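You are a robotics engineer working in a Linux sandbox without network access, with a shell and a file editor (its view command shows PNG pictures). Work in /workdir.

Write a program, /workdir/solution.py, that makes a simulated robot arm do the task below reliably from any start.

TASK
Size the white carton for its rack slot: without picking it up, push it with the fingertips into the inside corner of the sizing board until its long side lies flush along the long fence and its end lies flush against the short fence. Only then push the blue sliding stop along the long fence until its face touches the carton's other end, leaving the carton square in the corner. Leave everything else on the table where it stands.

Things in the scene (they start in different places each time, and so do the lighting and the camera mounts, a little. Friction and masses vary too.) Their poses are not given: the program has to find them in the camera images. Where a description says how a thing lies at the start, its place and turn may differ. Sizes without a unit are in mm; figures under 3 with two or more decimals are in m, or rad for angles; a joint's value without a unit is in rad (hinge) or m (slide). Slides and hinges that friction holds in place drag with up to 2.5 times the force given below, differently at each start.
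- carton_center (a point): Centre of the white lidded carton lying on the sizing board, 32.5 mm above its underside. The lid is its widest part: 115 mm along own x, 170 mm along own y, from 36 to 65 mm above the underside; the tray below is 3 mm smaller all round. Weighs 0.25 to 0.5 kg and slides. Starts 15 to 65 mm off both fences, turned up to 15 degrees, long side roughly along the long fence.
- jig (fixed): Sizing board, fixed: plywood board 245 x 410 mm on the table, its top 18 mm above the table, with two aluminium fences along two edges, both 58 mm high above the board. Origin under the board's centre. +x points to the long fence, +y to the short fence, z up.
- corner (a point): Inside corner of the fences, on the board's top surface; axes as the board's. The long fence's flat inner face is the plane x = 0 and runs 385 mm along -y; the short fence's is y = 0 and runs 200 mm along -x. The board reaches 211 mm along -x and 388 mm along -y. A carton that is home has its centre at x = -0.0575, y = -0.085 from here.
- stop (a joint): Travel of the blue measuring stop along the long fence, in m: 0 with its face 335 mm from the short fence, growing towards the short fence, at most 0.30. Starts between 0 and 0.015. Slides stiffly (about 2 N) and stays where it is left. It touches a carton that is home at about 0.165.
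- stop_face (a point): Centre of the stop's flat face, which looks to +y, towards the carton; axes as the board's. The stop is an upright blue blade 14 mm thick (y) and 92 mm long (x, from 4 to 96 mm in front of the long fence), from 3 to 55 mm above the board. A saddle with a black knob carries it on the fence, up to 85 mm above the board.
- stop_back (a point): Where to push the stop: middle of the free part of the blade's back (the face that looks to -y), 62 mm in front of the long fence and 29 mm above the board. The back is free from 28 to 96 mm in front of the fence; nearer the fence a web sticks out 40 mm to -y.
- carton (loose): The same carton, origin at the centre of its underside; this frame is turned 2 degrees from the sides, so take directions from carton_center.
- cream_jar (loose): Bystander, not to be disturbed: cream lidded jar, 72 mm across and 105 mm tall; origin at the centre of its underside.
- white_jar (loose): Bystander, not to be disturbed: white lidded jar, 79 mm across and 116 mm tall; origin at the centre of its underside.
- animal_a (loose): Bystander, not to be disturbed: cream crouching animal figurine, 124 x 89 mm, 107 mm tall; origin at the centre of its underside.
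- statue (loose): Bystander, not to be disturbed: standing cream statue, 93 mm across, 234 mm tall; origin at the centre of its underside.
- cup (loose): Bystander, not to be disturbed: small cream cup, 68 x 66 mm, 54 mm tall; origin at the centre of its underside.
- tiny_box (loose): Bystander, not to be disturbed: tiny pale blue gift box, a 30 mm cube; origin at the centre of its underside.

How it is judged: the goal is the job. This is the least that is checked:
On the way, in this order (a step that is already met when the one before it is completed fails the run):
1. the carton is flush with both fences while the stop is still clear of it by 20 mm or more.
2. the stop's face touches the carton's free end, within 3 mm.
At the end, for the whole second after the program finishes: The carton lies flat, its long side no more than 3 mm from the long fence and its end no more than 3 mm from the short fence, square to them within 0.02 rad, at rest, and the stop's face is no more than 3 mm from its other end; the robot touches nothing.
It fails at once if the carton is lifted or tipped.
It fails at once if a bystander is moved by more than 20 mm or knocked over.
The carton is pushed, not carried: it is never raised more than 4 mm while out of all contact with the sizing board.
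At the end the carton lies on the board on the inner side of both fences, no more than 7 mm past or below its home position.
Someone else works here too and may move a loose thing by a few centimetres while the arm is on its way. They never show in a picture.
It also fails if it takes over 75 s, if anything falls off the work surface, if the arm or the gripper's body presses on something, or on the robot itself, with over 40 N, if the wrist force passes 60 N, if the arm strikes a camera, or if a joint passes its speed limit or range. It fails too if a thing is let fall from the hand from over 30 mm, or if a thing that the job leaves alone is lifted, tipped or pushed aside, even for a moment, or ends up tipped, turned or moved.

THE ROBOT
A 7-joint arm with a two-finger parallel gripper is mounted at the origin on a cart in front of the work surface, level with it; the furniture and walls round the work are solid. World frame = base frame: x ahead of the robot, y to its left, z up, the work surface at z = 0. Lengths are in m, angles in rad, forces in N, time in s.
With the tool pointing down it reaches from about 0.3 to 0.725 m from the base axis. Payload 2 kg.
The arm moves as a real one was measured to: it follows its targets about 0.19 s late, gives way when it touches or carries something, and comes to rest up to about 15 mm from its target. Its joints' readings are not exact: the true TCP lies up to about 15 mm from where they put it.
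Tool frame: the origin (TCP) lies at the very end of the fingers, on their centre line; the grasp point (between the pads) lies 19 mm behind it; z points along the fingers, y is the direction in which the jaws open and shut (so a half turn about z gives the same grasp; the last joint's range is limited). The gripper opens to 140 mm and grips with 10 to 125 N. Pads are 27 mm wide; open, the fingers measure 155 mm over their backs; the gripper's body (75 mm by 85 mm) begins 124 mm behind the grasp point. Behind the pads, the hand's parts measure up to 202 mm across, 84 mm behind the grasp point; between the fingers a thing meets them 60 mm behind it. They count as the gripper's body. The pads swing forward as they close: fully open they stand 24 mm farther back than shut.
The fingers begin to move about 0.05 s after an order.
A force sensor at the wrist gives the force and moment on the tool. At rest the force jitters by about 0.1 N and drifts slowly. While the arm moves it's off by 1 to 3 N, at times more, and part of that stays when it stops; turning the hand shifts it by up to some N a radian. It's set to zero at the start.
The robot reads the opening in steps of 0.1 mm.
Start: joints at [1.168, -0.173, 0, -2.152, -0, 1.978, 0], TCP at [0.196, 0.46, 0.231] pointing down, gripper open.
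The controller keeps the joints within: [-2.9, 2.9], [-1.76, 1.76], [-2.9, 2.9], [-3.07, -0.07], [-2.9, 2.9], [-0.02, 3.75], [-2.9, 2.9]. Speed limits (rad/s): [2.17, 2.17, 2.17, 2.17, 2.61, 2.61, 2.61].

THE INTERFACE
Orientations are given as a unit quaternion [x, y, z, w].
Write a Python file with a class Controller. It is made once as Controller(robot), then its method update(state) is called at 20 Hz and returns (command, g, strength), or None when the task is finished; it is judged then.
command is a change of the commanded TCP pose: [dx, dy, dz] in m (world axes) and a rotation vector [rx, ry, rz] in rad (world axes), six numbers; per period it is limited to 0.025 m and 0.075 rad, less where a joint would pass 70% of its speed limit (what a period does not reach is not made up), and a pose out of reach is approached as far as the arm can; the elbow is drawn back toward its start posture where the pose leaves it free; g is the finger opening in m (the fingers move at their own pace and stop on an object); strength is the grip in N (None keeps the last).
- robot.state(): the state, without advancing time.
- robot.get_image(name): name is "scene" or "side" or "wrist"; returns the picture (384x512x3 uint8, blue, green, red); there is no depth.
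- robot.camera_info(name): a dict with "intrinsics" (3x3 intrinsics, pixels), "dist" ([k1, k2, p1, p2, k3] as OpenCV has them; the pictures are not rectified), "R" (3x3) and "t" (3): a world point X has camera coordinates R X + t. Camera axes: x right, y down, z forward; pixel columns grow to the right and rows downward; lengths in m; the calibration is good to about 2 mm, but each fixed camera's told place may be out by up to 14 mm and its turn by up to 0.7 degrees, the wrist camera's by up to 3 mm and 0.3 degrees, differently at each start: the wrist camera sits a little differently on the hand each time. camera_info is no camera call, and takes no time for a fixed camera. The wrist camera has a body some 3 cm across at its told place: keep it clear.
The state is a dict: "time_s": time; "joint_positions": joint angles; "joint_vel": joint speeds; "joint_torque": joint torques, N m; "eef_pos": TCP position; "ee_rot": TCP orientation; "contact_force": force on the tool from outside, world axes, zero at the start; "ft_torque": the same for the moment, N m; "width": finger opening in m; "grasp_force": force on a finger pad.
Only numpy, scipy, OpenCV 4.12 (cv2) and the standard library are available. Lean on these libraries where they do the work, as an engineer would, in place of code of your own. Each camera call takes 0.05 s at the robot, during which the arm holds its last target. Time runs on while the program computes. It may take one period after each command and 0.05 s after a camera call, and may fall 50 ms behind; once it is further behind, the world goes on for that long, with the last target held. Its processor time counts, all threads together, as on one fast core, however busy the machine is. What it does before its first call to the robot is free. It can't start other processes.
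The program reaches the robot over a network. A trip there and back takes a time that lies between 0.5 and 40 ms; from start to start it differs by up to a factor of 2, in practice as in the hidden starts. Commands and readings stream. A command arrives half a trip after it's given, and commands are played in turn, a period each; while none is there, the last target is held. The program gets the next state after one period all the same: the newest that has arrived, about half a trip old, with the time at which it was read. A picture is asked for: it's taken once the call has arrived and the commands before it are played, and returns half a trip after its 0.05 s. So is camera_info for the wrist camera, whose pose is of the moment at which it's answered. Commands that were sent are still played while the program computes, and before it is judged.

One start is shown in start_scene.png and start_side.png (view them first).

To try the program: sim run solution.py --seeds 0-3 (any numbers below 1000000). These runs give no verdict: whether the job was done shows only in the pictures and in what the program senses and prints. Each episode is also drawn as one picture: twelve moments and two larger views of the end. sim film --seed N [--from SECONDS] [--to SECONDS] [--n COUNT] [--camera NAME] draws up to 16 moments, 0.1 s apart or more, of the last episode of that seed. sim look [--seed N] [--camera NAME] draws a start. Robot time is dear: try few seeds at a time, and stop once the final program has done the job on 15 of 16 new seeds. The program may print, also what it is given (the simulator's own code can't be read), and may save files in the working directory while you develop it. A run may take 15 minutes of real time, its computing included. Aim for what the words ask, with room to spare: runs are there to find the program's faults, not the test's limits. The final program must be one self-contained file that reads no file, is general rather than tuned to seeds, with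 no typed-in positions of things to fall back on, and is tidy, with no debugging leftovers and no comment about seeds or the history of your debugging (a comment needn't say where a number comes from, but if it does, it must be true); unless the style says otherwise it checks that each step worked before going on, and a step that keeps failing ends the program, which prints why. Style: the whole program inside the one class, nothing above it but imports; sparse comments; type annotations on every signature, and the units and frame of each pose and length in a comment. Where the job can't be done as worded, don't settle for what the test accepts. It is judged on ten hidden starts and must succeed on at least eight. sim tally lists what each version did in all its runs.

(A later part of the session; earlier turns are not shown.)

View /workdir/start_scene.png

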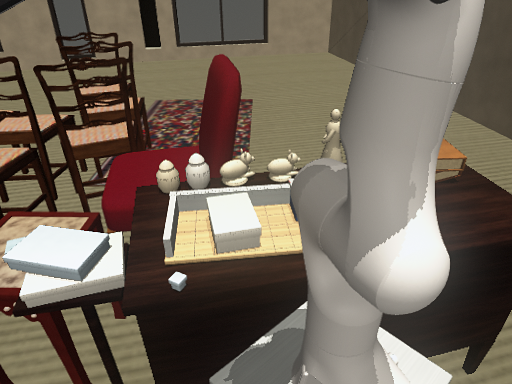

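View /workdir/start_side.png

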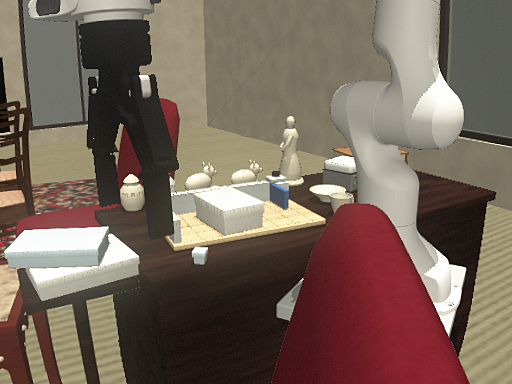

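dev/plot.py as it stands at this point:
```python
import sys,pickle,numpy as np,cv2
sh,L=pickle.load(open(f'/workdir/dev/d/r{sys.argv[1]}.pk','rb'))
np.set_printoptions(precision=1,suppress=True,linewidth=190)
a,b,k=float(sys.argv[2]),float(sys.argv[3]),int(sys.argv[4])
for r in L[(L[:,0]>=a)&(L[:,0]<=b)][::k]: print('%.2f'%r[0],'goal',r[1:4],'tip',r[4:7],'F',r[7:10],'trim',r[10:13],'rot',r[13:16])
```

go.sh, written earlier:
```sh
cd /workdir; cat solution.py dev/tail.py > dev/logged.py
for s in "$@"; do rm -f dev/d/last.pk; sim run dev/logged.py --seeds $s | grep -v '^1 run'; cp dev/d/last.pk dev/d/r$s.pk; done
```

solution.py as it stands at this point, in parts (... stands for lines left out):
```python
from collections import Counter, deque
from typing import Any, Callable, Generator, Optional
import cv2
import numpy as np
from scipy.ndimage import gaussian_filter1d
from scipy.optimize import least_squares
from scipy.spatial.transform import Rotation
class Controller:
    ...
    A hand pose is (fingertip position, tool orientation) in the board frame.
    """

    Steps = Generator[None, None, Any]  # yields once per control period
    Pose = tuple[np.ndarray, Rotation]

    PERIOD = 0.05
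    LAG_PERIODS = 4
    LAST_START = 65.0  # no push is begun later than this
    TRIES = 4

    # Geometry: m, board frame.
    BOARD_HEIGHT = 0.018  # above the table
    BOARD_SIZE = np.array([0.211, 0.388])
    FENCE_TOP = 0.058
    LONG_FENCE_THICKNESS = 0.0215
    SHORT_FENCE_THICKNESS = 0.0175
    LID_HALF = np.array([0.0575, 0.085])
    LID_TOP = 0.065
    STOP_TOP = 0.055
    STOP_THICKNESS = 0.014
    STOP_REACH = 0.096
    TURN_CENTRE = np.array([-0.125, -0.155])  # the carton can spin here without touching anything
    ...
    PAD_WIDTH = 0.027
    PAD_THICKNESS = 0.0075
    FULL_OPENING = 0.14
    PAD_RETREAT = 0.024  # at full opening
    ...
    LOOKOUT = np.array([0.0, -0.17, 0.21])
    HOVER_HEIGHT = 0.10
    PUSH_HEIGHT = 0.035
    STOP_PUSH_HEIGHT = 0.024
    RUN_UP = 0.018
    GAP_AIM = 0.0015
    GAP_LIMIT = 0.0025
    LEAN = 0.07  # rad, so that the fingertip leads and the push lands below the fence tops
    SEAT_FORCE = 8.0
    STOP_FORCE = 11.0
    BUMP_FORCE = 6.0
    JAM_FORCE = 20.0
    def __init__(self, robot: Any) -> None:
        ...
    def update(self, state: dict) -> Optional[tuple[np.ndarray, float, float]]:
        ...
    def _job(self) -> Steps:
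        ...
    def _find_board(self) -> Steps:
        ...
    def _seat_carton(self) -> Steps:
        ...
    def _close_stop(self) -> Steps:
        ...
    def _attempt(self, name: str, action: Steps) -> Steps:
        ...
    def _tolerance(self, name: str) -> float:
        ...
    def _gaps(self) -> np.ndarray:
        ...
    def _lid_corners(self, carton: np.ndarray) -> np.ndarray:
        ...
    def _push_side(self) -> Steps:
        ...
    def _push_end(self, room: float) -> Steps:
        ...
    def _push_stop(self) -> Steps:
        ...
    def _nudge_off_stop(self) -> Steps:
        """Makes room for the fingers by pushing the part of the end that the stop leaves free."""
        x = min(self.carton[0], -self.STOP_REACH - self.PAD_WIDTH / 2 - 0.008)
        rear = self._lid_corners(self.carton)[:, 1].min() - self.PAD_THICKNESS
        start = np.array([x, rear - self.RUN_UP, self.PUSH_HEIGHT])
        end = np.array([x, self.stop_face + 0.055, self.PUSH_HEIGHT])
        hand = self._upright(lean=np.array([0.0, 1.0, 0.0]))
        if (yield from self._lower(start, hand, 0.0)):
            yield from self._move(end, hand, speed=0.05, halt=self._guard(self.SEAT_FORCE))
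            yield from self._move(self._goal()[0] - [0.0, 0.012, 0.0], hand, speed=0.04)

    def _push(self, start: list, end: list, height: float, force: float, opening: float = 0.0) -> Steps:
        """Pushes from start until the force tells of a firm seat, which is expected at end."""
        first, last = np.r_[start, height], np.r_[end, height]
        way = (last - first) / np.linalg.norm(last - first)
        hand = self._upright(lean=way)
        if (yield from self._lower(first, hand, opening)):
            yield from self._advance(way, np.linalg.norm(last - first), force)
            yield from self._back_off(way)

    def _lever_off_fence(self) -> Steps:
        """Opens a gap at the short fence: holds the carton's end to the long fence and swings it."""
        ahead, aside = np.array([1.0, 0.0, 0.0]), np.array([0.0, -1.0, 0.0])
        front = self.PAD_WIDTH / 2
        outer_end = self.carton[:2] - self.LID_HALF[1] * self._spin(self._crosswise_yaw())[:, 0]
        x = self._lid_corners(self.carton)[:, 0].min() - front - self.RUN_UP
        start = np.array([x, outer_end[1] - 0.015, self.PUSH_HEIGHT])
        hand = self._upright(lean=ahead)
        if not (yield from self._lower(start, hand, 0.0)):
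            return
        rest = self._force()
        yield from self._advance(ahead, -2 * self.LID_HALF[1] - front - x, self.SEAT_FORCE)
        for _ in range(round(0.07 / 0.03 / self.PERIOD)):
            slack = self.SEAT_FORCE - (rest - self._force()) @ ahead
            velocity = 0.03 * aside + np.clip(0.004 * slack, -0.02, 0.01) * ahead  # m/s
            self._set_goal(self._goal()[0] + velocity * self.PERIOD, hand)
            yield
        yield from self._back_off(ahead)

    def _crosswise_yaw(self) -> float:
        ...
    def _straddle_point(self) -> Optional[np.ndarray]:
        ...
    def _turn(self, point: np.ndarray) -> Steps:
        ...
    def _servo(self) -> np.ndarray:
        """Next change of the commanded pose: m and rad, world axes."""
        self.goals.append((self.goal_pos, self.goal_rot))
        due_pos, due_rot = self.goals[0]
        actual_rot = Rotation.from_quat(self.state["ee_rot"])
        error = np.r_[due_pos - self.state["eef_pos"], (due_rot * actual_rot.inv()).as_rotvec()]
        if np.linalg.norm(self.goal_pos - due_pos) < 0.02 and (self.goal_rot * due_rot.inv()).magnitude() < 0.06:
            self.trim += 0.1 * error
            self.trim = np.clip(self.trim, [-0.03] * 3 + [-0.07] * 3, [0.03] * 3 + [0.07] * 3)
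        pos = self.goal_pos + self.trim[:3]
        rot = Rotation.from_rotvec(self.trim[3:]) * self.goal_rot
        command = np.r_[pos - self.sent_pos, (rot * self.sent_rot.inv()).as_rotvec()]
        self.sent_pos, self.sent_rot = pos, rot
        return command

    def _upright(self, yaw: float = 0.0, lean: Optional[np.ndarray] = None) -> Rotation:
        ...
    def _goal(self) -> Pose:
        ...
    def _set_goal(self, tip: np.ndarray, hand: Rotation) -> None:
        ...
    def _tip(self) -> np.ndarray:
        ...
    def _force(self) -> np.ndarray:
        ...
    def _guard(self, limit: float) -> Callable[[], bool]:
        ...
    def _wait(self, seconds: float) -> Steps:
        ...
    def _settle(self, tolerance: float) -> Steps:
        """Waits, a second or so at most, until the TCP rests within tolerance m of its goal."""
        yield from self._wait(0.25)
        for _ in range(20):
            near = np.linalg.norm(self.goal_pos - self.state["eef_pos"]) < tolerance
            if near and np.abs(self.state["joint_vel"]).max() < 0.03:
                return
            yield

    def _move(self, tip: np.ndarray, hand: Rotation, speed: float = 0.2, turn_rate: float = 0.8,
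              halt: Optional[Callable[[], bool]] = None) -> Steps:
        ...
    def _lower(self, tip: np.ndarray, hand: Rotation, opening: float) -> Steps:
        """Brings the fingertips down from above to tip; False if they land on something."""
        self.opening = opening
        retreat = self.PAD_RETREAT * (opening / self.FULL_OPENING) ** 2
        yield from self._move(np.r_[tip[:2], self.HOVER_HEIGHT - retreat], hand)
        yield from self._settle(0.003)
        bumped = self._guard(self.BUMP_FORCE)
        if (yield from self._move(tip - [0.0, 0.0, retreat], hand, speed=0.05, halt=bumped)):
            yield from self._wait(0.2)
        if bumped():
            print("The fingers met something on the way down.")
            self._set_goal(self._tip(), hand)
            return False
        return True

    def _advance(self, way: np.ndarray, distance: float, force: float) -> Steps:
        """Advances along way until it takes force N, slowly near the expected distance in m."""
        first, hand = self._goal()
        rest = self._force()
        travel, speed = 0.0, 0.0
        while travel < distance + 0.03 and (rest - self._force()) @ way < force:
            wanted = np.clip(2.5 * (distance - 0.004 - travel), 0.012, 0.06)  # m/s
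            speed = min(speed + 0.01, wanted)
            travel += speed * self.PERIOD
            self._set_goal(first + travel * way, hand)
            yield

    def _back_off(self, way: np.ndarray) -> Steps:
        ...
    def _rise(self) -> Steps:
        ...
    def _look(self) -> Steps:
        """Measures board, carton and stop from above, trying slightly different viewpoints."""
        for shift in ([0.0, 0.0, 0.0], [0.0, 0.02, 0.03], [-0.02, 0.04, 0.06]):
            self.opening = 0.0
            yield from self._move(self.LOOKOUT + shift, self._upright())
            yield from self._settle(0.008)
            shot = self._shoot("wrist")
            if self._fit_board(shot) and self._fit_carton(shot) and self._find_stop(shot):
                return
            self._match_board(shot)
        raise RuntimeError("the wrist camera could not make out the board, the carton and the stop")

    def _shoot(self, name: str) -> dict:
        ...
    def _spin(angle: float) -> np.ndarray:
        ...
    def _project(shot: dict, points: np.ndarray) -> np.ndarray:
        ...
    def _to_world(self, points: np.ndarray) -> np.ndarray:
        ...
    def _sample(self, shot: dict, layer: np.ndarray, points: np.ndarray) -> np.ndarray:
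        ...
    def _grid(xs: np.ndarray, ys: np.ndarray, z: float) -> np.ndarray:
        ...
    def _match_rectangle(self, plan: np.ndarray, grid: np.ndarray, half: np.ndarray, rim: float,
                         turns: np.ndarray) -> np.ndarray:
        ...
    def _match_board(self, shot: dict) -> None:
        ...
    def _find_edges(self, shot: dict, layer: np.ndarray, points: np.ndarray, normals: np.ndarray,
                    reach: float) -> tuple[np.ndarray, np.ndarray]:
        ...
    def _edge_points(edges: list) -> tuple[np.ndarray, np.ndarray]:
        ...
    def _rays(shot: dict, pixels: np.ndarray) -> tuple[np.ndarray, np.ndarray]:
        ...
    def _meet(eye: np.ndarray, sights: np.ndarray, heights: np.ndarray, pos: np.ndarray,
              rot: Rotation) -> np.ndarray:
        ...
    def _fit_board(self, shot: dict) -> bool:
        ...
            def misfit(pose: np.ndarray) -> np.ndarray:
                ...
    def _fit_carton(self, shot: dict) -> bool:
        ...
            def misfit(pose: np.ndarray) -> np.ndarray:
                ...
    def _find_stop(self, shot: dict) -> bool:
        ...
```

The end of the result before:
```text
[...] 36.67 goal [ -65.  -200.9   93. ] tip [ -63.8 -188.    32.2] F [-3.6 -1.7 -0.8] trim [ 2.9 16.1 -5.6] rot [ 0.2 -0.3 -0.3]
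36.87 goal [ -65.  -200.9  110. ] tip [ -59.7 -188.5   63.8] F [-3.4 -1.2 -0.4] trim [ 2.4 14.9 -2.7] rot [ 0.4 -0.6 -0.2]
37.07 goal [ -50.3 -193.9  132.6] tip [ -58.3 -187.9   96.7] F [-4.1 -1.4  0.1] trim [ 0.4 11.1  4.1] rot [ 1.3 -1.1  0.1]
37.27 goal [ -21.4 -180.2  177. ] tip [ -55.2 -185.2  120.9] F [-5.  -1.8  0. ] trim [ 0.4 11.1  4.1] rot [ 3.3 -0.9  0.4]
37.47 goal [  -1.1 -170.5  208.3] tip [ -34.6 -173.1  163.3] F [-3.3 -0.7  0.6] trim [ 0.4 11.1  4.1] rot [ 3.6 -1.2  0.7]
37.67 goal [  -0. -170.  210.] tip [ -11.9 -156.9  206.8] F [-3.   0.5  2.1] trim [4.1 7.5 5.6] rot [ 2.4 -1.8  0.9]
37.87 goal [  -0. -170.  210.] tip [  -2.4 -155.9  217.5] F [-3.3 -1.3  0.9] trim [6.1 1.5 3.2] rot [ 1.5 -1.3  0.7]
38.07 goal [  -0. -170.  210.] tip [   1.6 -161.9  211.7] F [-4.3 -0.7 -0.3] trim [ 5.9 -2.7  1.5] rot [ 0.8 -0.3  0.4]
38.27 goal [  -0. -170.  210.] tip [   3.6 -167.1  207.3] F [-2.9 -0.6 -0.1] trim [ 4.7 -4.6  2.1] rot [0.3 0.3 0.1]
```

```bash
cd /workdir; cat > dev/e1.py <<'E'
s=open('solution.py').read()
def rep(a,b):
    global s
    assert s.count(a)==1,a
    s=s.replace(a,b)
def block(a,b,new):
    global s
    i=s.index(a); j=s.index(b,i); s=s[:i]+new+s[j:]
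rep("LAG_PERIODS = 4","LAG_PERIODS = 5")
block("        if np.linalg.norm(self.goal_pos - due_pos) < 0.02","        rot = Rotation.from_rotvec(self.trim","""        # Error along the way is mostly lag and friction; trimming it out would overshoot.
        motion = self.goal_pos - due_pos
        drift = error.copy()
        drift[:3] -= motion * (error[:3] @ motion) / (motion @ motion + 1e-8)
        if np.linalg.norm(motion) < 0.03 and (self.goal_rot * due_rot.inv()).magnitude() < 0.06:
            self.trim = np.clip(self.trim + 0.1 * drift, -self.TRIM_LIMIT, self.TRIM_LIMIT)
        pos = self.goal_pos + self.trim[:3] + np.clip(0.6 * error[:3], -0.008, 0.008)
""")
rep("    TRIES = 4\n","    TRIES = 4\n    TRIM_LIMIT = np.array([0.02] * 3 + [0.06] * 3)  # m and rad\n")
block("    def _advance(","    def _rise",'''    def _advance(self, way: np.ndarray, seat: np.ndarray, force: float) -> Steps:
        """Advances along way until that takes force N near seat (m, board frame), or jams before."""
        tip, hand = self._goal()
        rest = self._force()
        speed = 0.0  # m/s
        while (tip - seat) @ way < 0.05:
            remaining = (seat - self._tip()) @ way
            if (rest - self._force()) @ way > (force if remaining < 0.012 else force + 5.0):
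                return
            speed = min(speed + 0.015, np.clip(2.0 * remaining, 0.018, 0.07))
            tip = tip + speed * self.PERIOD * way
            self._set_goal(tip, hand)
            yield

    def _back_off(self, way: np.ndarray) -> Steps:
        """Leaves the contact level, so that the fingers cannot drag the carton up."""
        tip, hand = self._goal()
        contact = self._tip()
        tip = tip - ((tip - contact) @ way) * way
        for _ in range(15):
            if (contact - self._tip()) @ way > 0.003:
                return
            tip = tip - 0.04 * self.PERIOD * way
            self._set_goal(tip, hand)
            yield

''')
rep("self._advance(way, np.linalg.norm(last - first), force)","self._advance(way, last, force)")
rep("self._advance(ahead, -2 * self.LID_HALF[1] - front - x, self.SEAT_FORCE)","self._advance(ahead, np.r_[-2 * self.LID_HALF[1] - front, start[1:]], self.SEAT_FORCE)")
rep("""            yield from self._move(self._goal()[0] - [0.0, 0.012, 0.0], hand, speed=0.04)""","""            yield from self._wait(0.25)
            yield from self._back_off(way)""")
rep("""        hand = self._upright(lean=np.array([0.0, 1.0, 0.0]))
""","""        way = np.array([0.0, 1.0, 0.0])
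        hand = self._upright(lean=way)
""")
rep("self._settle(0.008)","self._settle(0.015)")
rep("hand, speed=0.05, halt=bumped","hand, speed=0.06, halt=bumped")
open('solution.py','w').write(s)
E
python3 dev/e1.py; bash dev/go.sh 4;  python3 dev/plot.py 4 4.5 32 4
```

```text
seed 4: ran (51.61 s, 0.64 s of it while the program computed)
  peaks (forces smoothed over 0.04 s; joint_speed as a share of its limit): {'wrist_N': 13.97, 'joint_speed': 0.59}
  printed:
       look t=4.9 n=3 board [ 681.6 -118.    18. ] [ -0.8  -1.2 -36.9] carton [-119.9 -118.6  -88.1] gaps [ 36.8  63.9 143.1]
    4.9 s: turning the carton
       look t=15.9 n=4 board [ 682.3 -117.6   18.4] [ -0.9  -1.3 -36.9] carton [-122.9 -166.1   -4.1] gaps [71.5 85.4 67. ]
    15.9 s: pushing the long side
       seat tip [-128.9 -166.5   30.1] goal [-113.3 -166.1   30.6] F [-9.6  5.4  4.6]
       look t=24.5 n=5 board [ 682.3 -117.8   18.5] [ -0.9  -1.3 -36.9] carton [ -57.7 -162.3    0.1] gaps [ 0.3 77.4 74.1]
    24.5 s: pushing the end
       seat tip [ -67.4 -182.    37.2] goal [ -63.2 -166.4   35. ] F [-6.9 -5.5  7.6]
       look t=32.2 n=6 board [ 682.5 -117.6   18.8] [ -0.7  -1.1 -36.9] carton [-57.6 -91.9   0. ] gaps [  0.2   7.  144.5]
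    32.2 s: pushing the end
       seat tip [ -68.6 -175.3   35.6] goal [ -61.  -161.3   35. ] F [-7.7 -5.   4.8]
       look t=39.7 n=7 board [ 682.7 -117.6   18.3] [ -1.1  -1.4 -36.9] carton [-57.4 -85.5  -0.1] gaps [ -0.    0.5 151.5]
    39.7 s: pushing the stop
       seat tip [ -63.8 -189.4   26.2] goal [ -65.  -170.3   24. ] F [ 0.4 -7.9  6.3]
       look t=50.1 n=8 board [ 682.6 -117.5   19.4] [ -0.7  -1.3 -36.9] carton [-57.4 -84.9   0. ] gaps [-0.1 -0.1  0.6]
    Done: gaps to long fence, short fence, stop (mm): [-0.1 -0.1  0.6]
seed 4 drawn, picture: /workdir/pics/film_7_4.png
4.53 goal [   0. -170.  210.] tip [   2.2 -166.6  216.8] F [-1.   3.2  0.5] trim [0.4 2.1 4.2] rot [ 0.7  0.  -0.5]
4.72 goal [   0. -170.  210.] tip [   0.9 -170.8  208.8] F [-0.4  2.4 -0.5] trim [-0.2  2.2  3.4] rot [ 1.   0.3 -0.5]
4.92 goal [   7.  -176.8  207.7] tip [   6.8 -172.4  205.8] F [-1.1  3.3 -0. ] trim [-0.2  1.2  4.3] rot [1.  0.4 0.2]
5.30 goal [ -12.1 -168.   187.9] tip [   7.8 -174.6  210.3] F [-0.7  2.8  0.9] trim [-0.2  0.1  3.8] rot [0.8 0.2 0.2]
5.50 goal [ -46.4 -152.3  152.2] tip [   1.1 -170.9  197. ] F [-0.1  2.5  0.6] trim [-0.2  0.1  3.8] rot [0.6 0.4 0.2]
5.70 goal [ -83.9 -135.1  113.4] tip [ -24.7 -155.4  163.1] F [0.9 2.4 2.1] trim [-0.2  0.1  3.8] rot [0.5 0.9 0.1]
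5.90 goal [-112.1 -122.2   84.1] tip [ -66.5 -135.5  122.5] F [-1.1  1.9 -0.3] trim [-0.2  0.1  3.8] rot [0.2 1.2 0.3]
6.10 goal [-119.9 -118.6   76. ] tip [-104.9 -121.6   89.2] F [-2.5  3.6 -0.5] trim [-0.3 -0.2  3.9] rot [0.1 1.1 0.9]
6.30 goal [-119.9 -118.6   76. ] tip [-122.1 -117.8   73.8] F [-1.9  2.7 -0.6] trim [-0.3 -0.6  4.1] rot [0.1 0.8 1.2]
6.50 goal [-119.9 -118.6   76. ] tip [-121.  -117.6   75.2] F [-1.3  3.1 -0.3] trim [ 0.5 -1.   4.9] rot [0.2 0.2 0.8]
6.70 goal [-119.9 -118.6   76. ] tip [-119.4 -117.3   77.9] F [-0.7  2.8  0.1] trim [ 0.5 -1.5  4.4] rot [ 0.2 -0.2  0.4]
6.90 goal [-119.9 -118.6   75.6] tip [-120.4 -117.6   76.5] F [-0.8  3.3 -0. ] trim [ 0.5 -2.   4. ] rot [ 0.2 -0.2  0.1]
7.10 goal [-119.9 -118.6   67.5] tip [-121.1 -118.3   75.7] F [-0.9  2.7  0.1] trim [ 1.  -2.2  4. ] rot [ 0.1 -0.2 -0. ]
7.30 goal [-119.9 -118.6   52.3] tip [-121.1 -118.7   74.5] F [-0.3  3.2  0.7] trim [ 1.4 -2.2  4. ] rot [ 0.1 -0.3 -0.1]
7.50 goal [-119.9 -118.6   34.7] tip [-122.  -119.3   64.3] F [-1.3  2.4  0.9] trim [ 2.1 -2.   4. ] rot [ 0.2 -0.4 -0.1]
7.70 goal [-119.9 -118.6   19.5] tip [-122.4 -119.9   44.1] F [-0.6  3.5  0.2] trim [ 3.1 -1.6  4. ] rot [ 0.  -0.3 -0.1]
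7.90 goal [-119.9 -118.6   11.4] tip [-121.8 -119.9   25.9] F [-0.8  3.9 -0.2] trim [ 4.  -1.1  4. ] rot [-0.2 -0.1 -0. ]
8.10 goal [-119.9 -118.6   11. ] tip [-121.5 -119.8   15.5] F [-0.8  2.5 -0.7] trim [ 4.7 -0.6  4. ] rot [-0.3  0.  -0. ]
8.30 goal [-119.9 -122.4   13.5] tip [-121.1 -119.6   13.1] F [-1.1  3.2  0.1] trim [ 5.2 -0.7  3.6] rot [-0.3  0.  -0. ]
8.50 goal [-119.9 -135.    21.8] tip [-120.3 -121.    13.1] F [-1.8  2.9 -0.1] trim [ 5.5 -0.9  3.3] rot [-0.2 -0.  -0.2]
8.70 goal [-119.9 -148.6   30.8] tip [-116.4 -128.1   14.7] F [-1.3  4.2 -1.1] trim [ 4.9 -0.6  3.8] rot [-0.2 -0.2 -1. ]
8.90 goal [-119.9 -155.    35. ] tip [-110.7 -138.6   23.5] F [-1.   5.4 -1.5] trim [ 1.9 -0.3  4.2] rot [ 0.1 -0.8 -1.1]
9.10 goal [-120.3 -155.    35. ] tip [-113.4 -150.6   33.5] F [-0.3  3.3  0.2] trim [-0.6 -0.2  4.1] rot [ 0.2 -0.9 -4.4]
9.30 goal [-121.3 -155.    35. ] tip [-118.6 -153.    35.6] F [-0.5  3.8  0. ] trim [-0.6 -0.2  4.1] rot [  0.3  -0.7 -10.8]
9.50 goal [-122.6 -155.    35. ] tip [-119.4 -151.6   35.5] F [-0.1  3.4 -0.1] trim [-0.6 -0.2  4.1] rot [  0.3  -0.7 -15.2]
9.70 goal [-123.9 -155.    35. ] tip [-119.4 -151.4   35.5] F [-0.5  2.8  0.6] trim [-0.6 -0.2  4.1] rot [  0.4  -0.6 -16. ]
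9.90 goal [-124.8 -155.    35. ] tip [-119.6 -151.5   35.4] F [-1.4  1.7  0.6] trim [-0.6 -0.2  4.1] rot [  0.4  -0.6 -12.9]
10.10 goal [-125. -155.   35.] tip [-121.  -150.8   34.7] F [-1.3  2.4 -0.2] trim [-0.6 -0.2  4.1] rot [ 0.4 -0.5 -6.1]
10.30 goal [-125. -155.   35.] tip [-122.  -151.3   34.6] F [-1.1  2.1 -0.1] trim [-1.1 -1.5  4.2] rot [ 0.4 -0.5 -5.6]
10.50 goal [-125. -155.   35.] tip [-122.2 -152.2   34.6] F [-1.5  1.1  0. ] trim [-1.1 -1.5  4.2] rot [ 0.4 -0.4 -9.8]
10.70 goal [-125. -155.   35.] tip [-122.3 -152.3   34.6] F [-0.8  1.1  0.3] trim [-1.1 -1.5  4.2] rot [  0.4  -0.4 -13.8]
10.90 goal [-125. -155.   35.] tip [-122.4 -152.1   34.6] F [-1.6  0.6  0.5] trim [-1.1 -1.5  4.2] rot [  0.5  -0.4 -16.1]
11.10 goal [-125. -155.   35.] tip [-122.6 -152.1   34.6] F [-1.4  1.1  0.5] trim [-1.1 -1.5  4.2] rot [  0.5  -0.3 -16.5]
11.30 goal [-125. -155.   35.] tip [-122.7 -152.2   34.6] F [-0.6  0.3  0.5] trim [-1.1 -1.5  4.2] rot [  0.5  -0.3 -14.9]
11.50 goal [-125. -155.   35.] tip [-122.7 -152.2   34.6] F [ 0.4  0.9 -0.1] trim [-1.1 -1.5  4.2] rot [  0.5  -0.3 -11.4]
11.70 goal [-125. -155.   35.] tip [-122.8 -152.2   34.6] F [-0.1  0.3 -0. ] trim [-1.1 -1.5  4.2] rot [ 0.5 -0.3 -5.8]
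11.90 goal [-125. -155.   35.] tip [-122.8 -152.3   34.6] F [ 0.1 -0.5  0.8] trim [-1.8 -2.3  4.3] rot [ 0.5 -0.3  4.5]
12.10 goal [-125. -155.   35.] tip [-123.  -152.8   34.5] F [ 0.4 -0.3  0.1] trim [-1.8 -2.3  4.3] rot [ 0.4 -0.3 14.5]
12.30 goal [-125. -155.   35.] tip [-123.2 -153.1   34.4] F [-0.6 -0.5 -0.7] trim [-1.8 -2.3  4.3] rot [ 0.4 -0.3 12.1]
12.50 goal [-125. -155.   35.] tip [-123.2 -153.1   34.4] F [-0.1 -0.4  0. ] trim [-2.1 -2.7  4.4] rot [ 0.4 -0.2  4.6]
12.70 goal [-125.  -155.    54.4] tip [-123.5 -153.2   34.4] F [-0.4  0.4 -0. ] trim [-2.8 -3.4  4.4] rot [ 0.4 -0.2  2.2]
12.90 goal [-125.  -155.    90.6] tip [-126.5 -154.5   40.5] F [-0.3  0.  -0.9] trim [-2.9 -3.6  4.4] rot [0.3 0.2 0.7]
13.10 goal [-125. -155.  110.] tip [-125.8 -155.4   72. ] F [-0.8  0.8 -0.6] trim [-2.8 -3.6  4.4] rot [0.1 0.3 0.2]
13.30 goal [-121.5 -155.4  112.8] tip [-122.7 -155.5  110.4] F [-0.8  0.9  2. ] trim [-3.3 -3.4  4.5] rot [ 0.2 -0.3  2.5]
13.50 goal [-112.  -156.6  120.4] tip [-123.7 -155.9  118.1] F [-0.6  0.1 -0.2] trim [-3.3 -3.4  4.5] rot [ 0.2 -0.5  7.8]
13.70 goal [ -98.  -158.2  131.6] tip [-122.8 -156.1  116.7] F [-1.8  0.8 -0.7] trim [-3.3 -3.4  4.5] rot [ 0.2 -0.4 12.7]
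13.90 goal [ -81.  -160.3  145.2] tip [-109.6 -157.1  128.8] F [-1.2  1.2 -0.8] trim [-3.3 -3.4  4.5] rot [ 0.2 -0.5 16.2]
14.10 goal [ -62.5 -162.5  160. ] tip [ -91.2 -159.9  145.3] F [-1.1  2.7 -0.4] trim [-3.3 -3.4  4.5] rot [ 0.2 -0.8 18.2]
14.30 goal [ -44.  -164.7  174.8] tip [ -74.6 -162.5  157.3] F [-2.3  0.9 -1.3] trim [-3.3 -3.4  4.5] rot [ 0.1 -0.8 18.7]
14.50 goal [ -27.  -166.8  188.4] tip [ -56.3 -164.6  171.7] F [-0.4  0.5  1.8] trim [-3.3 -3.4  4.5] rot [ 0.  -0.8 17.8]
14.70 goal [ -13.  -168.4  199.6] tip [ -37.7 -167.5  187.1] F [-2.4  1.5 -0.7] trim [-3.3 -3.4  4.5] rot [-0.1 -0.8 15.3]
14.90 goal [  -3.5 -169.6  207.2] tip [ -22.5 -170.   198.3] F [-0.7  3.2 -1.3] trim [-3.3 -3.4  4.5] rot [-0.2 -0.8 11.2]
15.10 goal [   0. -170.  210.] tip [ -10.9 -171.3  206.2] F [-1.3  2.9 -0.4] trim [-3.3 -3.4  4.5] rot [-0.4 -0.7  5.7]
15.30 goal [   0. -170.  210.] tip [  -4.3 -171.6  210.8] F [-0.7  3.3  0.2] trim [-2.3 -2.6  3.5] rot [-0.4 -0.7  1.5]
15.50 goal [   0. -170.  210.] tip [  -2.8 -171.4  210.6] F [-1.2  2.9  0.1] trim [-1.1 -2.   3.1] rot [-0.5 -0.5  0.2]
15.70 goal [   0. -170.  210.] tip [  -2.1 -172.4  209.5] F [-1.1  2.7  0.1] trim [-0.1 -1.3  3.2] rot [-0.6 -0.2 -0.3]
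15.90 goal [   0. -170.  210.] tip [  -1.  -173.2  210. ] F [-0.9  2.6  0.2] trim [ 0.5 -0.1  3.3] rot [-0.6 -0.1 -0.4]
16.27 goal [ -15.1 -170.5  201.7] tip [  -0.3 -173.8  209.8] F [-1.2  2.7 -0.2] trim [0.6 1.1 3.2] rot [-0.6  0.2 -0.4]
16.48 goal [ -52.8 -169.7  182. ] tip [  -4.2 -172.2  206.4] F [-0.7  2.4  1.5] trim [0.6 1.4 3.2] rot [-0.6  1.3 -0.3]
16.68 goal [-102.4 -168.6  156. ] tip [ -26.9 -168.9  187.2] F [ 1.6  2.2 -0.2] trim [0.6 1.4 3.2] rot [-0.5  2.8 -0.2]
16.88 goal [-153.5 -167.5  129.2] tip [ -73.4 -165.4  162.6] F [-1.7  3.9  0.2] trim [0.6 1.4 3.2] rot [-0.1  3.7 -0.2]
17.07 goal [-195.1 -166.6  107.4] tip [-130.8 -162.5  138.1] F [-0.5  3.8  0.3] trim [0.6 1.4 3.2] rot [ 0.1  3.9 -0.3]
17.27 goal [-216.7 -166.1   96.1] tip [-181.5 -163.9  112.6] F [-1.   2.2 -0.1] trim [0.6 1.4 3.2] rot [ 0.1  3.6 -0.3]
17.48 goal [-217.7 -166.1   95.6] tip [-213.3 -166.1   96.5] F [-1.3  2.7 -1.1] trim [0.3 1.  3.7] rot [ 0.1  2.9 -0.3]
17.68 goal [-217.7 -166.1   95.6] tip [-219.8 -165.3   95.5] F [-0.8  3.2  0.1] trim [0.8 0.9 4. ] rot [ 0.5  1.6 -0.4]
17.88 goal [-217.7 -166.1   95.6] tip [-217.6 -165.2   97.3] F [-1.3  2.8  0. ] trim [1.1 0.5 3.5] rot [ 0.6  0.5 -0.4]
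18.07 goal [-217.7 -166.1   95.6] tip [-217.6 -166.1   95.8] F [-0.8  2.8  0. ] trim [0.9 0.4 3.1] rot [ 0.4  0.  -0.3]
18.27 goal [-217.7 -166.1   92.3] tip [-218.5 -166.3   95. ] F [-1.1  2.8 -0.4] trim [1.1 0.5 3.1] rot [ 0.2 -0.1 -0.1]
18.48 goal [-217.7 -166.1   80. ] tip [-218.1 -166.1   95.1] F [-1.1  3.   0.3] trim [1.4 0.5 3.1] rot [ 0.1 -0.3 -0.1]
18.68 goal [-217.7 -166.1   63.1] tip [-218.4 -166.6   90. ] F [-1.7  2.9  0.4] trim [1.5 0.6 3.1] rot [ 0.1 -0.7 -0. ]
18.88 goal [-217.7 -166.1   46.1] tip [-219.8 -166.8   74. ] F [-0.6  2.1  0.5] trim [2.1 0.9 3.1] rot [ 0.1 -0.8  0. ]
19.07 goal [-217.7 -166.1   33.9] tip [-220.2 -165.9   54.6] F [-1.   3.  -0.2] trim [3.1 1.  3.1] rot [-0.  -0.4  0.1]
19.27 goal [-217.7 -166.1   30.6] tip [-220.  -164.4   39.8] F [-1.1  2.9 -0.7] trim [4.  0.5 3.1] rot [-0.1 -0.   0.1]
19.48 goal [-217.  -166.1   30.6] tip [-220.2 -164.5   32.1] F [-1.1  2.9 -0.5] trim [ 4.7 -0.2  3. ] rot [-0.1  0.2  0.1]
19.68 goal [-206.7 -166.1   30.6] tip [-219.3 -165.5   31.6] F [-0.9  3.   0.2] trim [ 4.7 -0.6  2.6] rot [-0.   0.2 -0.1]
19.88 goal [-192.7 -166.1   30.6] tip [-214.9 -165.9   33.3] F [-1.1  2.9 -0. ] trim [ 4.7 -0.7  1.9] rot [ 0.  -0.1 -0.2]
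20.07 goal [-178.7 -166.1   30.6] tip [-202.3 -165.2   35. ] F [-1.1  2.7  0.4] trim [ 4.7 -0.9  0.3] rot [ 0.2 -0.5 -0.6]
20.27 goal [-164.7 -166.1   30.6] tip [-188.8 -165.8   32.6] F [-3.9  2.1  3. ] trim [ 4.7 -1.2 -1. ] rot [ 0.2 -0.4 -1.1]
20.48 goal [-150.7 -166.1   30.6] tip [-175.3 -164.9   31.2] F [-4.   2.4  1.2] trim [ 4.7 -1.5 -1.3] rot [ 0.2 -0.5 -1. ]
20.68 goal [-137.2 -166.1   30.6] tip [-159.2 -164.6   30.8] F [-3.6  2.3  1.7] trim [ 4.7 -2.1 -1.5] rot [ 0.2 -0.6 -0.5]
20.88 goal [-128.4 -166.1   30.6] tip [-145.5 -165.6   30.5] F [-3.5  2.8  1.5] trim [ 4.7 -2.5 -1.5] rot [ 0.  -0.5 -0.1]
21.07 goal [-124.1 -166.1   30.6] tip [-134.5 -166.1   30.2] F [-3.6  3.1  2. ] trim [ 4.7 -2.5 -1.4] rot [-0.1 -0.2  0.1]
21.27 goal [-120.5 -166.1   30.6] tip [-129.1 -166.3   30. ] F [-6.2  4.2  4. ] trim [ 4.7 -2.5 -1.2] rot [-0.3  0.1  0.2]
21.48 goal [-116.9 -166.1   30.6] tip [-129.1 -166.5   30.1] F [-7.1  5.3  3.1] trim [ 4.7 -2.4 -0.9] rot [-0.5  0.5  0.2]
21.68 goal [-113.3 -166.1   30.6] tip [-129.  -166.5   30.1] F [-9.7  5.6  4.7] trim [ 4.7 -2.2 -0.7] rot [-0.6  0.8  0.2]
21.88 goal [-136.9 -166.1   30.6] tip [-129.1 -166.5   30. ] F [-8.7  4.2  5.2] trim [ 4.7 -2.1 -0.5] rot [-0.7  1.1  0.2]
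22.07 goal [-144.9 -166.1   30.6] tip [-129.4 -166.5   29.6] F [-4.1  3.3  3.7] trim [ 4.7 -1.9 -0.2] rot [-0.6  1.   0.2]
22.27 goal [-148.9 -166.1   35.7] tip [-135.6 -167.4   25.7] F [-0.4  3.  -1.3] trim [ 4.7 -1.6  0.3] rot [-0.3  0.3  0.3]
22.48 goal [-148.9 -166.1   65.7] tip [-145.5 -170.    26.9] F [-2.4  3.  -1.4] trim [ 3.5 -0.7  0.1] rot [-0.1  0.   0.4]
22.68 goal [-148.9 -166.1   99.3] tip [-142.2 -168.2   47.3] F [-0.3  2.9 -1.3] trim [ 3.5 -0.7  0.1] rot [ 0.1 -1.1  0.5]
22.88 goal [-147.6 -166.1  110.9] tip [-142.9 -169.4   82.4] F [-0.2  2.1 -0. ] trim [ 2.2 -0.1  0.2] rot [ 0.  -1.6  0.4]
23.07 goal [-120.8 -166.8  128.9] tip [-143.7 -169.4  111.5] F [-1.7  2.4  0.6] trim [0.6 0.9 1.4] rot [ 0.1 -2.7  0.1]
23.27 goal [ -74.5 -168.   160. ] tip [-138. -168.  124.] F [-2.5  3.9 -0.8] trim [0.6 0.9 1.4] rot [ 0.1 -3.3 -0.2]
23.48 goal [ -28.1 -169.3  191.1] tip [-101.1 -168.3  152. ] F [-1.6  2.5 -0.5] trim [0.6 0.9 1.4] rot [ 0.2 -3.8 -0.3]
23.68 goal [  -1.3 -170.   209.1] tip [ -47.2 -173.4  188. ] F [-0.4  2.2  1.4] trim [0.6 0.9 1.4] rot [ 0.2 -3.6 -0.6]
23.88 goal [  -0. -170.  210.] tip [  -9.8 -173.6  206.3] F [0.6 2.6 1.4] trim [1.3 2.3 0.4] rot [ 0.1 -2.4 -0.7]
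24.07 goal [  -0. -170.  210.] tip [   0.9 -170.7  206.5] F [-0.4  3.4  0.1] trim [1.4 2.9 1.3] rot [-0.2 -1.1 -0.5]
24.27 goal [  -0. -170.  210.] tip [   0.2 -170.3  207.6] F [-1.   2.7 -0.1] trim [1.1 3.1 2.5] rot [-0.3 -0.1 -0.2]
24.48 goal [  -0.7 -170.9  208.8] tip [  -0.6 -170.2  210.8] F [-0.8  3.1 -0. ] trim [1.3 3.2 2.6] rot [-0.3  0.1 -0. ]
24.86 goal [ -14.2 -191.4  187. ] tip [  -0.5 -171.1  209. ] F [-1.1  3.   0.3] trim [1.3 3.3 2.5] rot [-1.   0.4  0.1]
25.06 goal [ -36.8 -225.9  150.1] tip [  -4.6 -179.6  198.2] F [0.5 3.8 0.4] trim [1.3 3.3 2.5] rot [-2.   1.2  0.2]
25.26 goal [ -58.2 -258.5  115.4] tip [ -18.1 -211.9  160.6] F [-0.5  4.5 -0.7] trim [1.3 3.3 2.5] rot [-2.2  1.9  0.3]
25.46 goal [ -67.7 -272.9  100. ] tip [ -45.3 -254.5  119.5] F [-1.5  1.5 -2.2] trim [1.3 3.3 2.5] rot [-1.4  2.6  0.1]
25.66 goal [ -67.7 -272.9  100. ] tip [ -66.6 -274.3   99.2] F [-1.9  1.4 -1.5] trim [-0.4  4.   2.9] rot [-0.4  2.6  0.1]
25.86 goal [ -67.7 -272.9  100. ] tip [ -68.  -272.8   98.6] F [-0.9  2.6 -0.1] trim [-0.   4.3  3.6] rot [-0.   1.6  0.2]
26.06 goal [ -67.7 -272.9  100. ] tip [ -66.1 -271.9  100.5] F [-0.9  2.8  0.1] trim [-0.5  4.   3.7] rot [0.1 0.5 0.2]
26.26 goal [ -67.7 -272.9  100. ] tip [ -67.4 -272.2   99.7] F [-1.   2.7 -0.1] trim [-0.8  3.6  3.6] rot [0.1 0.  0.2]
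26.46 goal [ -67.7 -272.9   98.5] tip [ -68.6 -272.3   99.3] F [-1.3  2.7 -0. ] trim [-0.5  3.4  3.8] rot [ 0.2 -0.1  0.1]
26.66 goal [ -67.7 -272.9   88.1] tip [ -68.2 -272.2   99.7] F [-1.   2.9  0. ] trim [-0.2  3.1  3.8] rot [ 0.2 -0.2  0.1]
26.86 goal [ -67.7 -272.9   71.9] tip [ -69.1 -272.5   96.2] F [-1.1  3.   0.6] trim [0.1 2.9 3.8] rot [ 0.2 -0.4  0.1]
27.06 goal [ -67.7 -272.9   54.5] tip [ -70.9 -272.7   83.2] F [-1.7  3.5  0.7] trim [1.2 2.8 3.8] rot [ 0.1 -0.5 -0. ]
27.26 goal [ -67.7 -272.9   40.7] tip [ -70.5 -272.5   63.1] F [-1.3  2.7  0.4] trim [2.4 2.7 3.8] rot [ 0.  -0.2 -0. ]
27.46 goal [ -67.7 -272.9   35. ] tip [ -69.5 -272.9   46.2] F [-1.4  2.6 -0.7] trim [3.3 2.6 3.8] rot [-0.  0. -0.]
27.66 goal [ -67.7 -272.9   35. ] tip [ -69.  -273.1   37.8] F [-1.2  2.3  0. ] trim [3.9 2.7 3.8] rot [-0.1  0.2 -0. ]
27.86 goal [ -67.3 -265.4   35. ] tip [ -68.5 -272.8   36.9] F [-0.8  2.7  0.3] trim [4.3 2.7 3. ] rot [-0.   0.1 -0. ]
28.06 goal [ -66.8 -251.4   35. ] tip [ -68.  -269.3   37.1] F [-1.6  2.6 -0.4] trim [4.5 2.7 2.2] rot [ 0.  -0.   0.3]
28.26 goal [ -66.2 -237.4   35. ] tip [ -68.  -258.1   37.3] F [-1.3  2.3  0.1] trim [4.8 2.7 1.3] rot [ 0.3 -0.2  1.1]
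28.46 goal [ -65.6 -223.4   35. ] tip [ -68.2 -245.8   37. ] F [-1.   0.6  1.2] trim [5.4 2.6 0.5] rot [ 0.4 -0.3  1. ]
28.66 goal [ -65.  -209.5   35. ] tip [ -68.1 -233.    37.1] F [-2.3 -1.4  3.6] trim [ 6.2  2.6 -0.4] rot [ 0.5 -0.2  0.4]
28.86 goal [ -64.4 -195.5   35. ] tip [ -68.  -219.    37.2] F [-4.2 -1.6  4.5] trim [ 7.1  2.6 -1.3] rot [ 0.6 -0.2 -0.1]
29.06 goal [ -63.8 -182.    35. ] tip [ -67.5 -208.5   37.1] F [-5.5 -4.8  6.8] trim [ 8.2  2.5 -2.1] rot [ 0.2 -0.2 -0.2]
29.26 goal [ -63.4 -172.2   35. ] tip [ -67.5 -197.3   37.2] F [-6.  -5.5  5.9] trim [ 9.3  2.5 -3. ] rot [-0.1 -0.1 -0.2]
29.46 goal [ -63.2 -167.3   35. ] tip [ -67.4 -185.2   37.2] F [-6.7 -5.2  7.8] trim [10.6  2.4 -3.9] rot [-0.3  0.2 -0.1]
29.66 goal [ -64.1 -188.1   35. ] tip [ -67.4 -181.    37.2] F [-7.9 -6.1  8.2] trim [12.   2.4 -4.7] rot [-0.4  0.4  0. ]
29.86 goal [ -64.4 -196.1   35. ] tip [ -66.4 -182.3   36.4] F [-4.9  1.6  5.9] trim [13.3  2.3 -5.5] rot [-0.4  0.5 -0.1]
30.06 goal [ -64.6 -200.1   40.6] tip [ -60.8 -189.4   33.1] F [-0.6  3.3  0.4] trim [13.1  2.2 -5.8] rot [-0.4  0.  -0.6]
30.26 goal [ -64.6 -200.1   72.5] tip [ -57.1 -203.9   30.4] F [-1.1  2.3 -0.6] trim [11.3  2.3 -5.9] rot [-0.3 -0.1 -0.8]
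30.46 goal [ -64.6 -200.1  104.4] tip [ -54.1 -202.7   45.1] F [-0.5  3.4 -1.9] trim [11.3  2.3 -5.9] rot [-0.2 -0.7 -0.6]
30.66 goal [ -60.5 -198.2  116.4] tip [ -53.4 -199.7   85.1] F [-0.7  3.3  0.6] trim [ 7.7  2.1 -5.5] rot [ 0.3 -1.2 -0.2]
30.86 goal [ -36.  -186.8  154.2] tip [ -56.4 -199.5  112.1] F [-2.2  2.6  0.9] trim [ 5.4  1.9 -4.2] rot [ 2.  -1.4 -0. ]
31.06 goal [  -8.7 -174.1  196.5] tip [ -49.8 -191.8  135. ] F [-2.5  3.  -1.4] trim [ 5.4  1.9 -4.2] rot [ 3.6 -0.9  0.4]
31.26 goal [  -0. -170.  210.] tip [ -21.8 -175.7  181.9] F [-0.5  2.7  2. ] trim [ 5.7  1.6 -4.3] rot [ 3.  -1.1  0.7]
31.46 goal [  -0. -170.  210.] tip [   0.9 -165.7  212.3] F [-0.9  3.4  1.9] trim [ 6.4  0.1 -4.7] rot [ 2.1 -1.4  0.7]
31.66 goal [  -0. -170.  210.] tip [   3.3 -168.7  204.9] F [-2.3  2.6  0.5] trim [ 5.  -1.  -4.3] rot [ 1.2 -0.4  0.4]
31.86 goal [  -0. -170.  210.] tip [   0.3 -170.3  200.1] F [-0.9  2.7 -0.9] trim [ 4.4 -1.  -0.5] rot [0.4 0.5 0.1]
```

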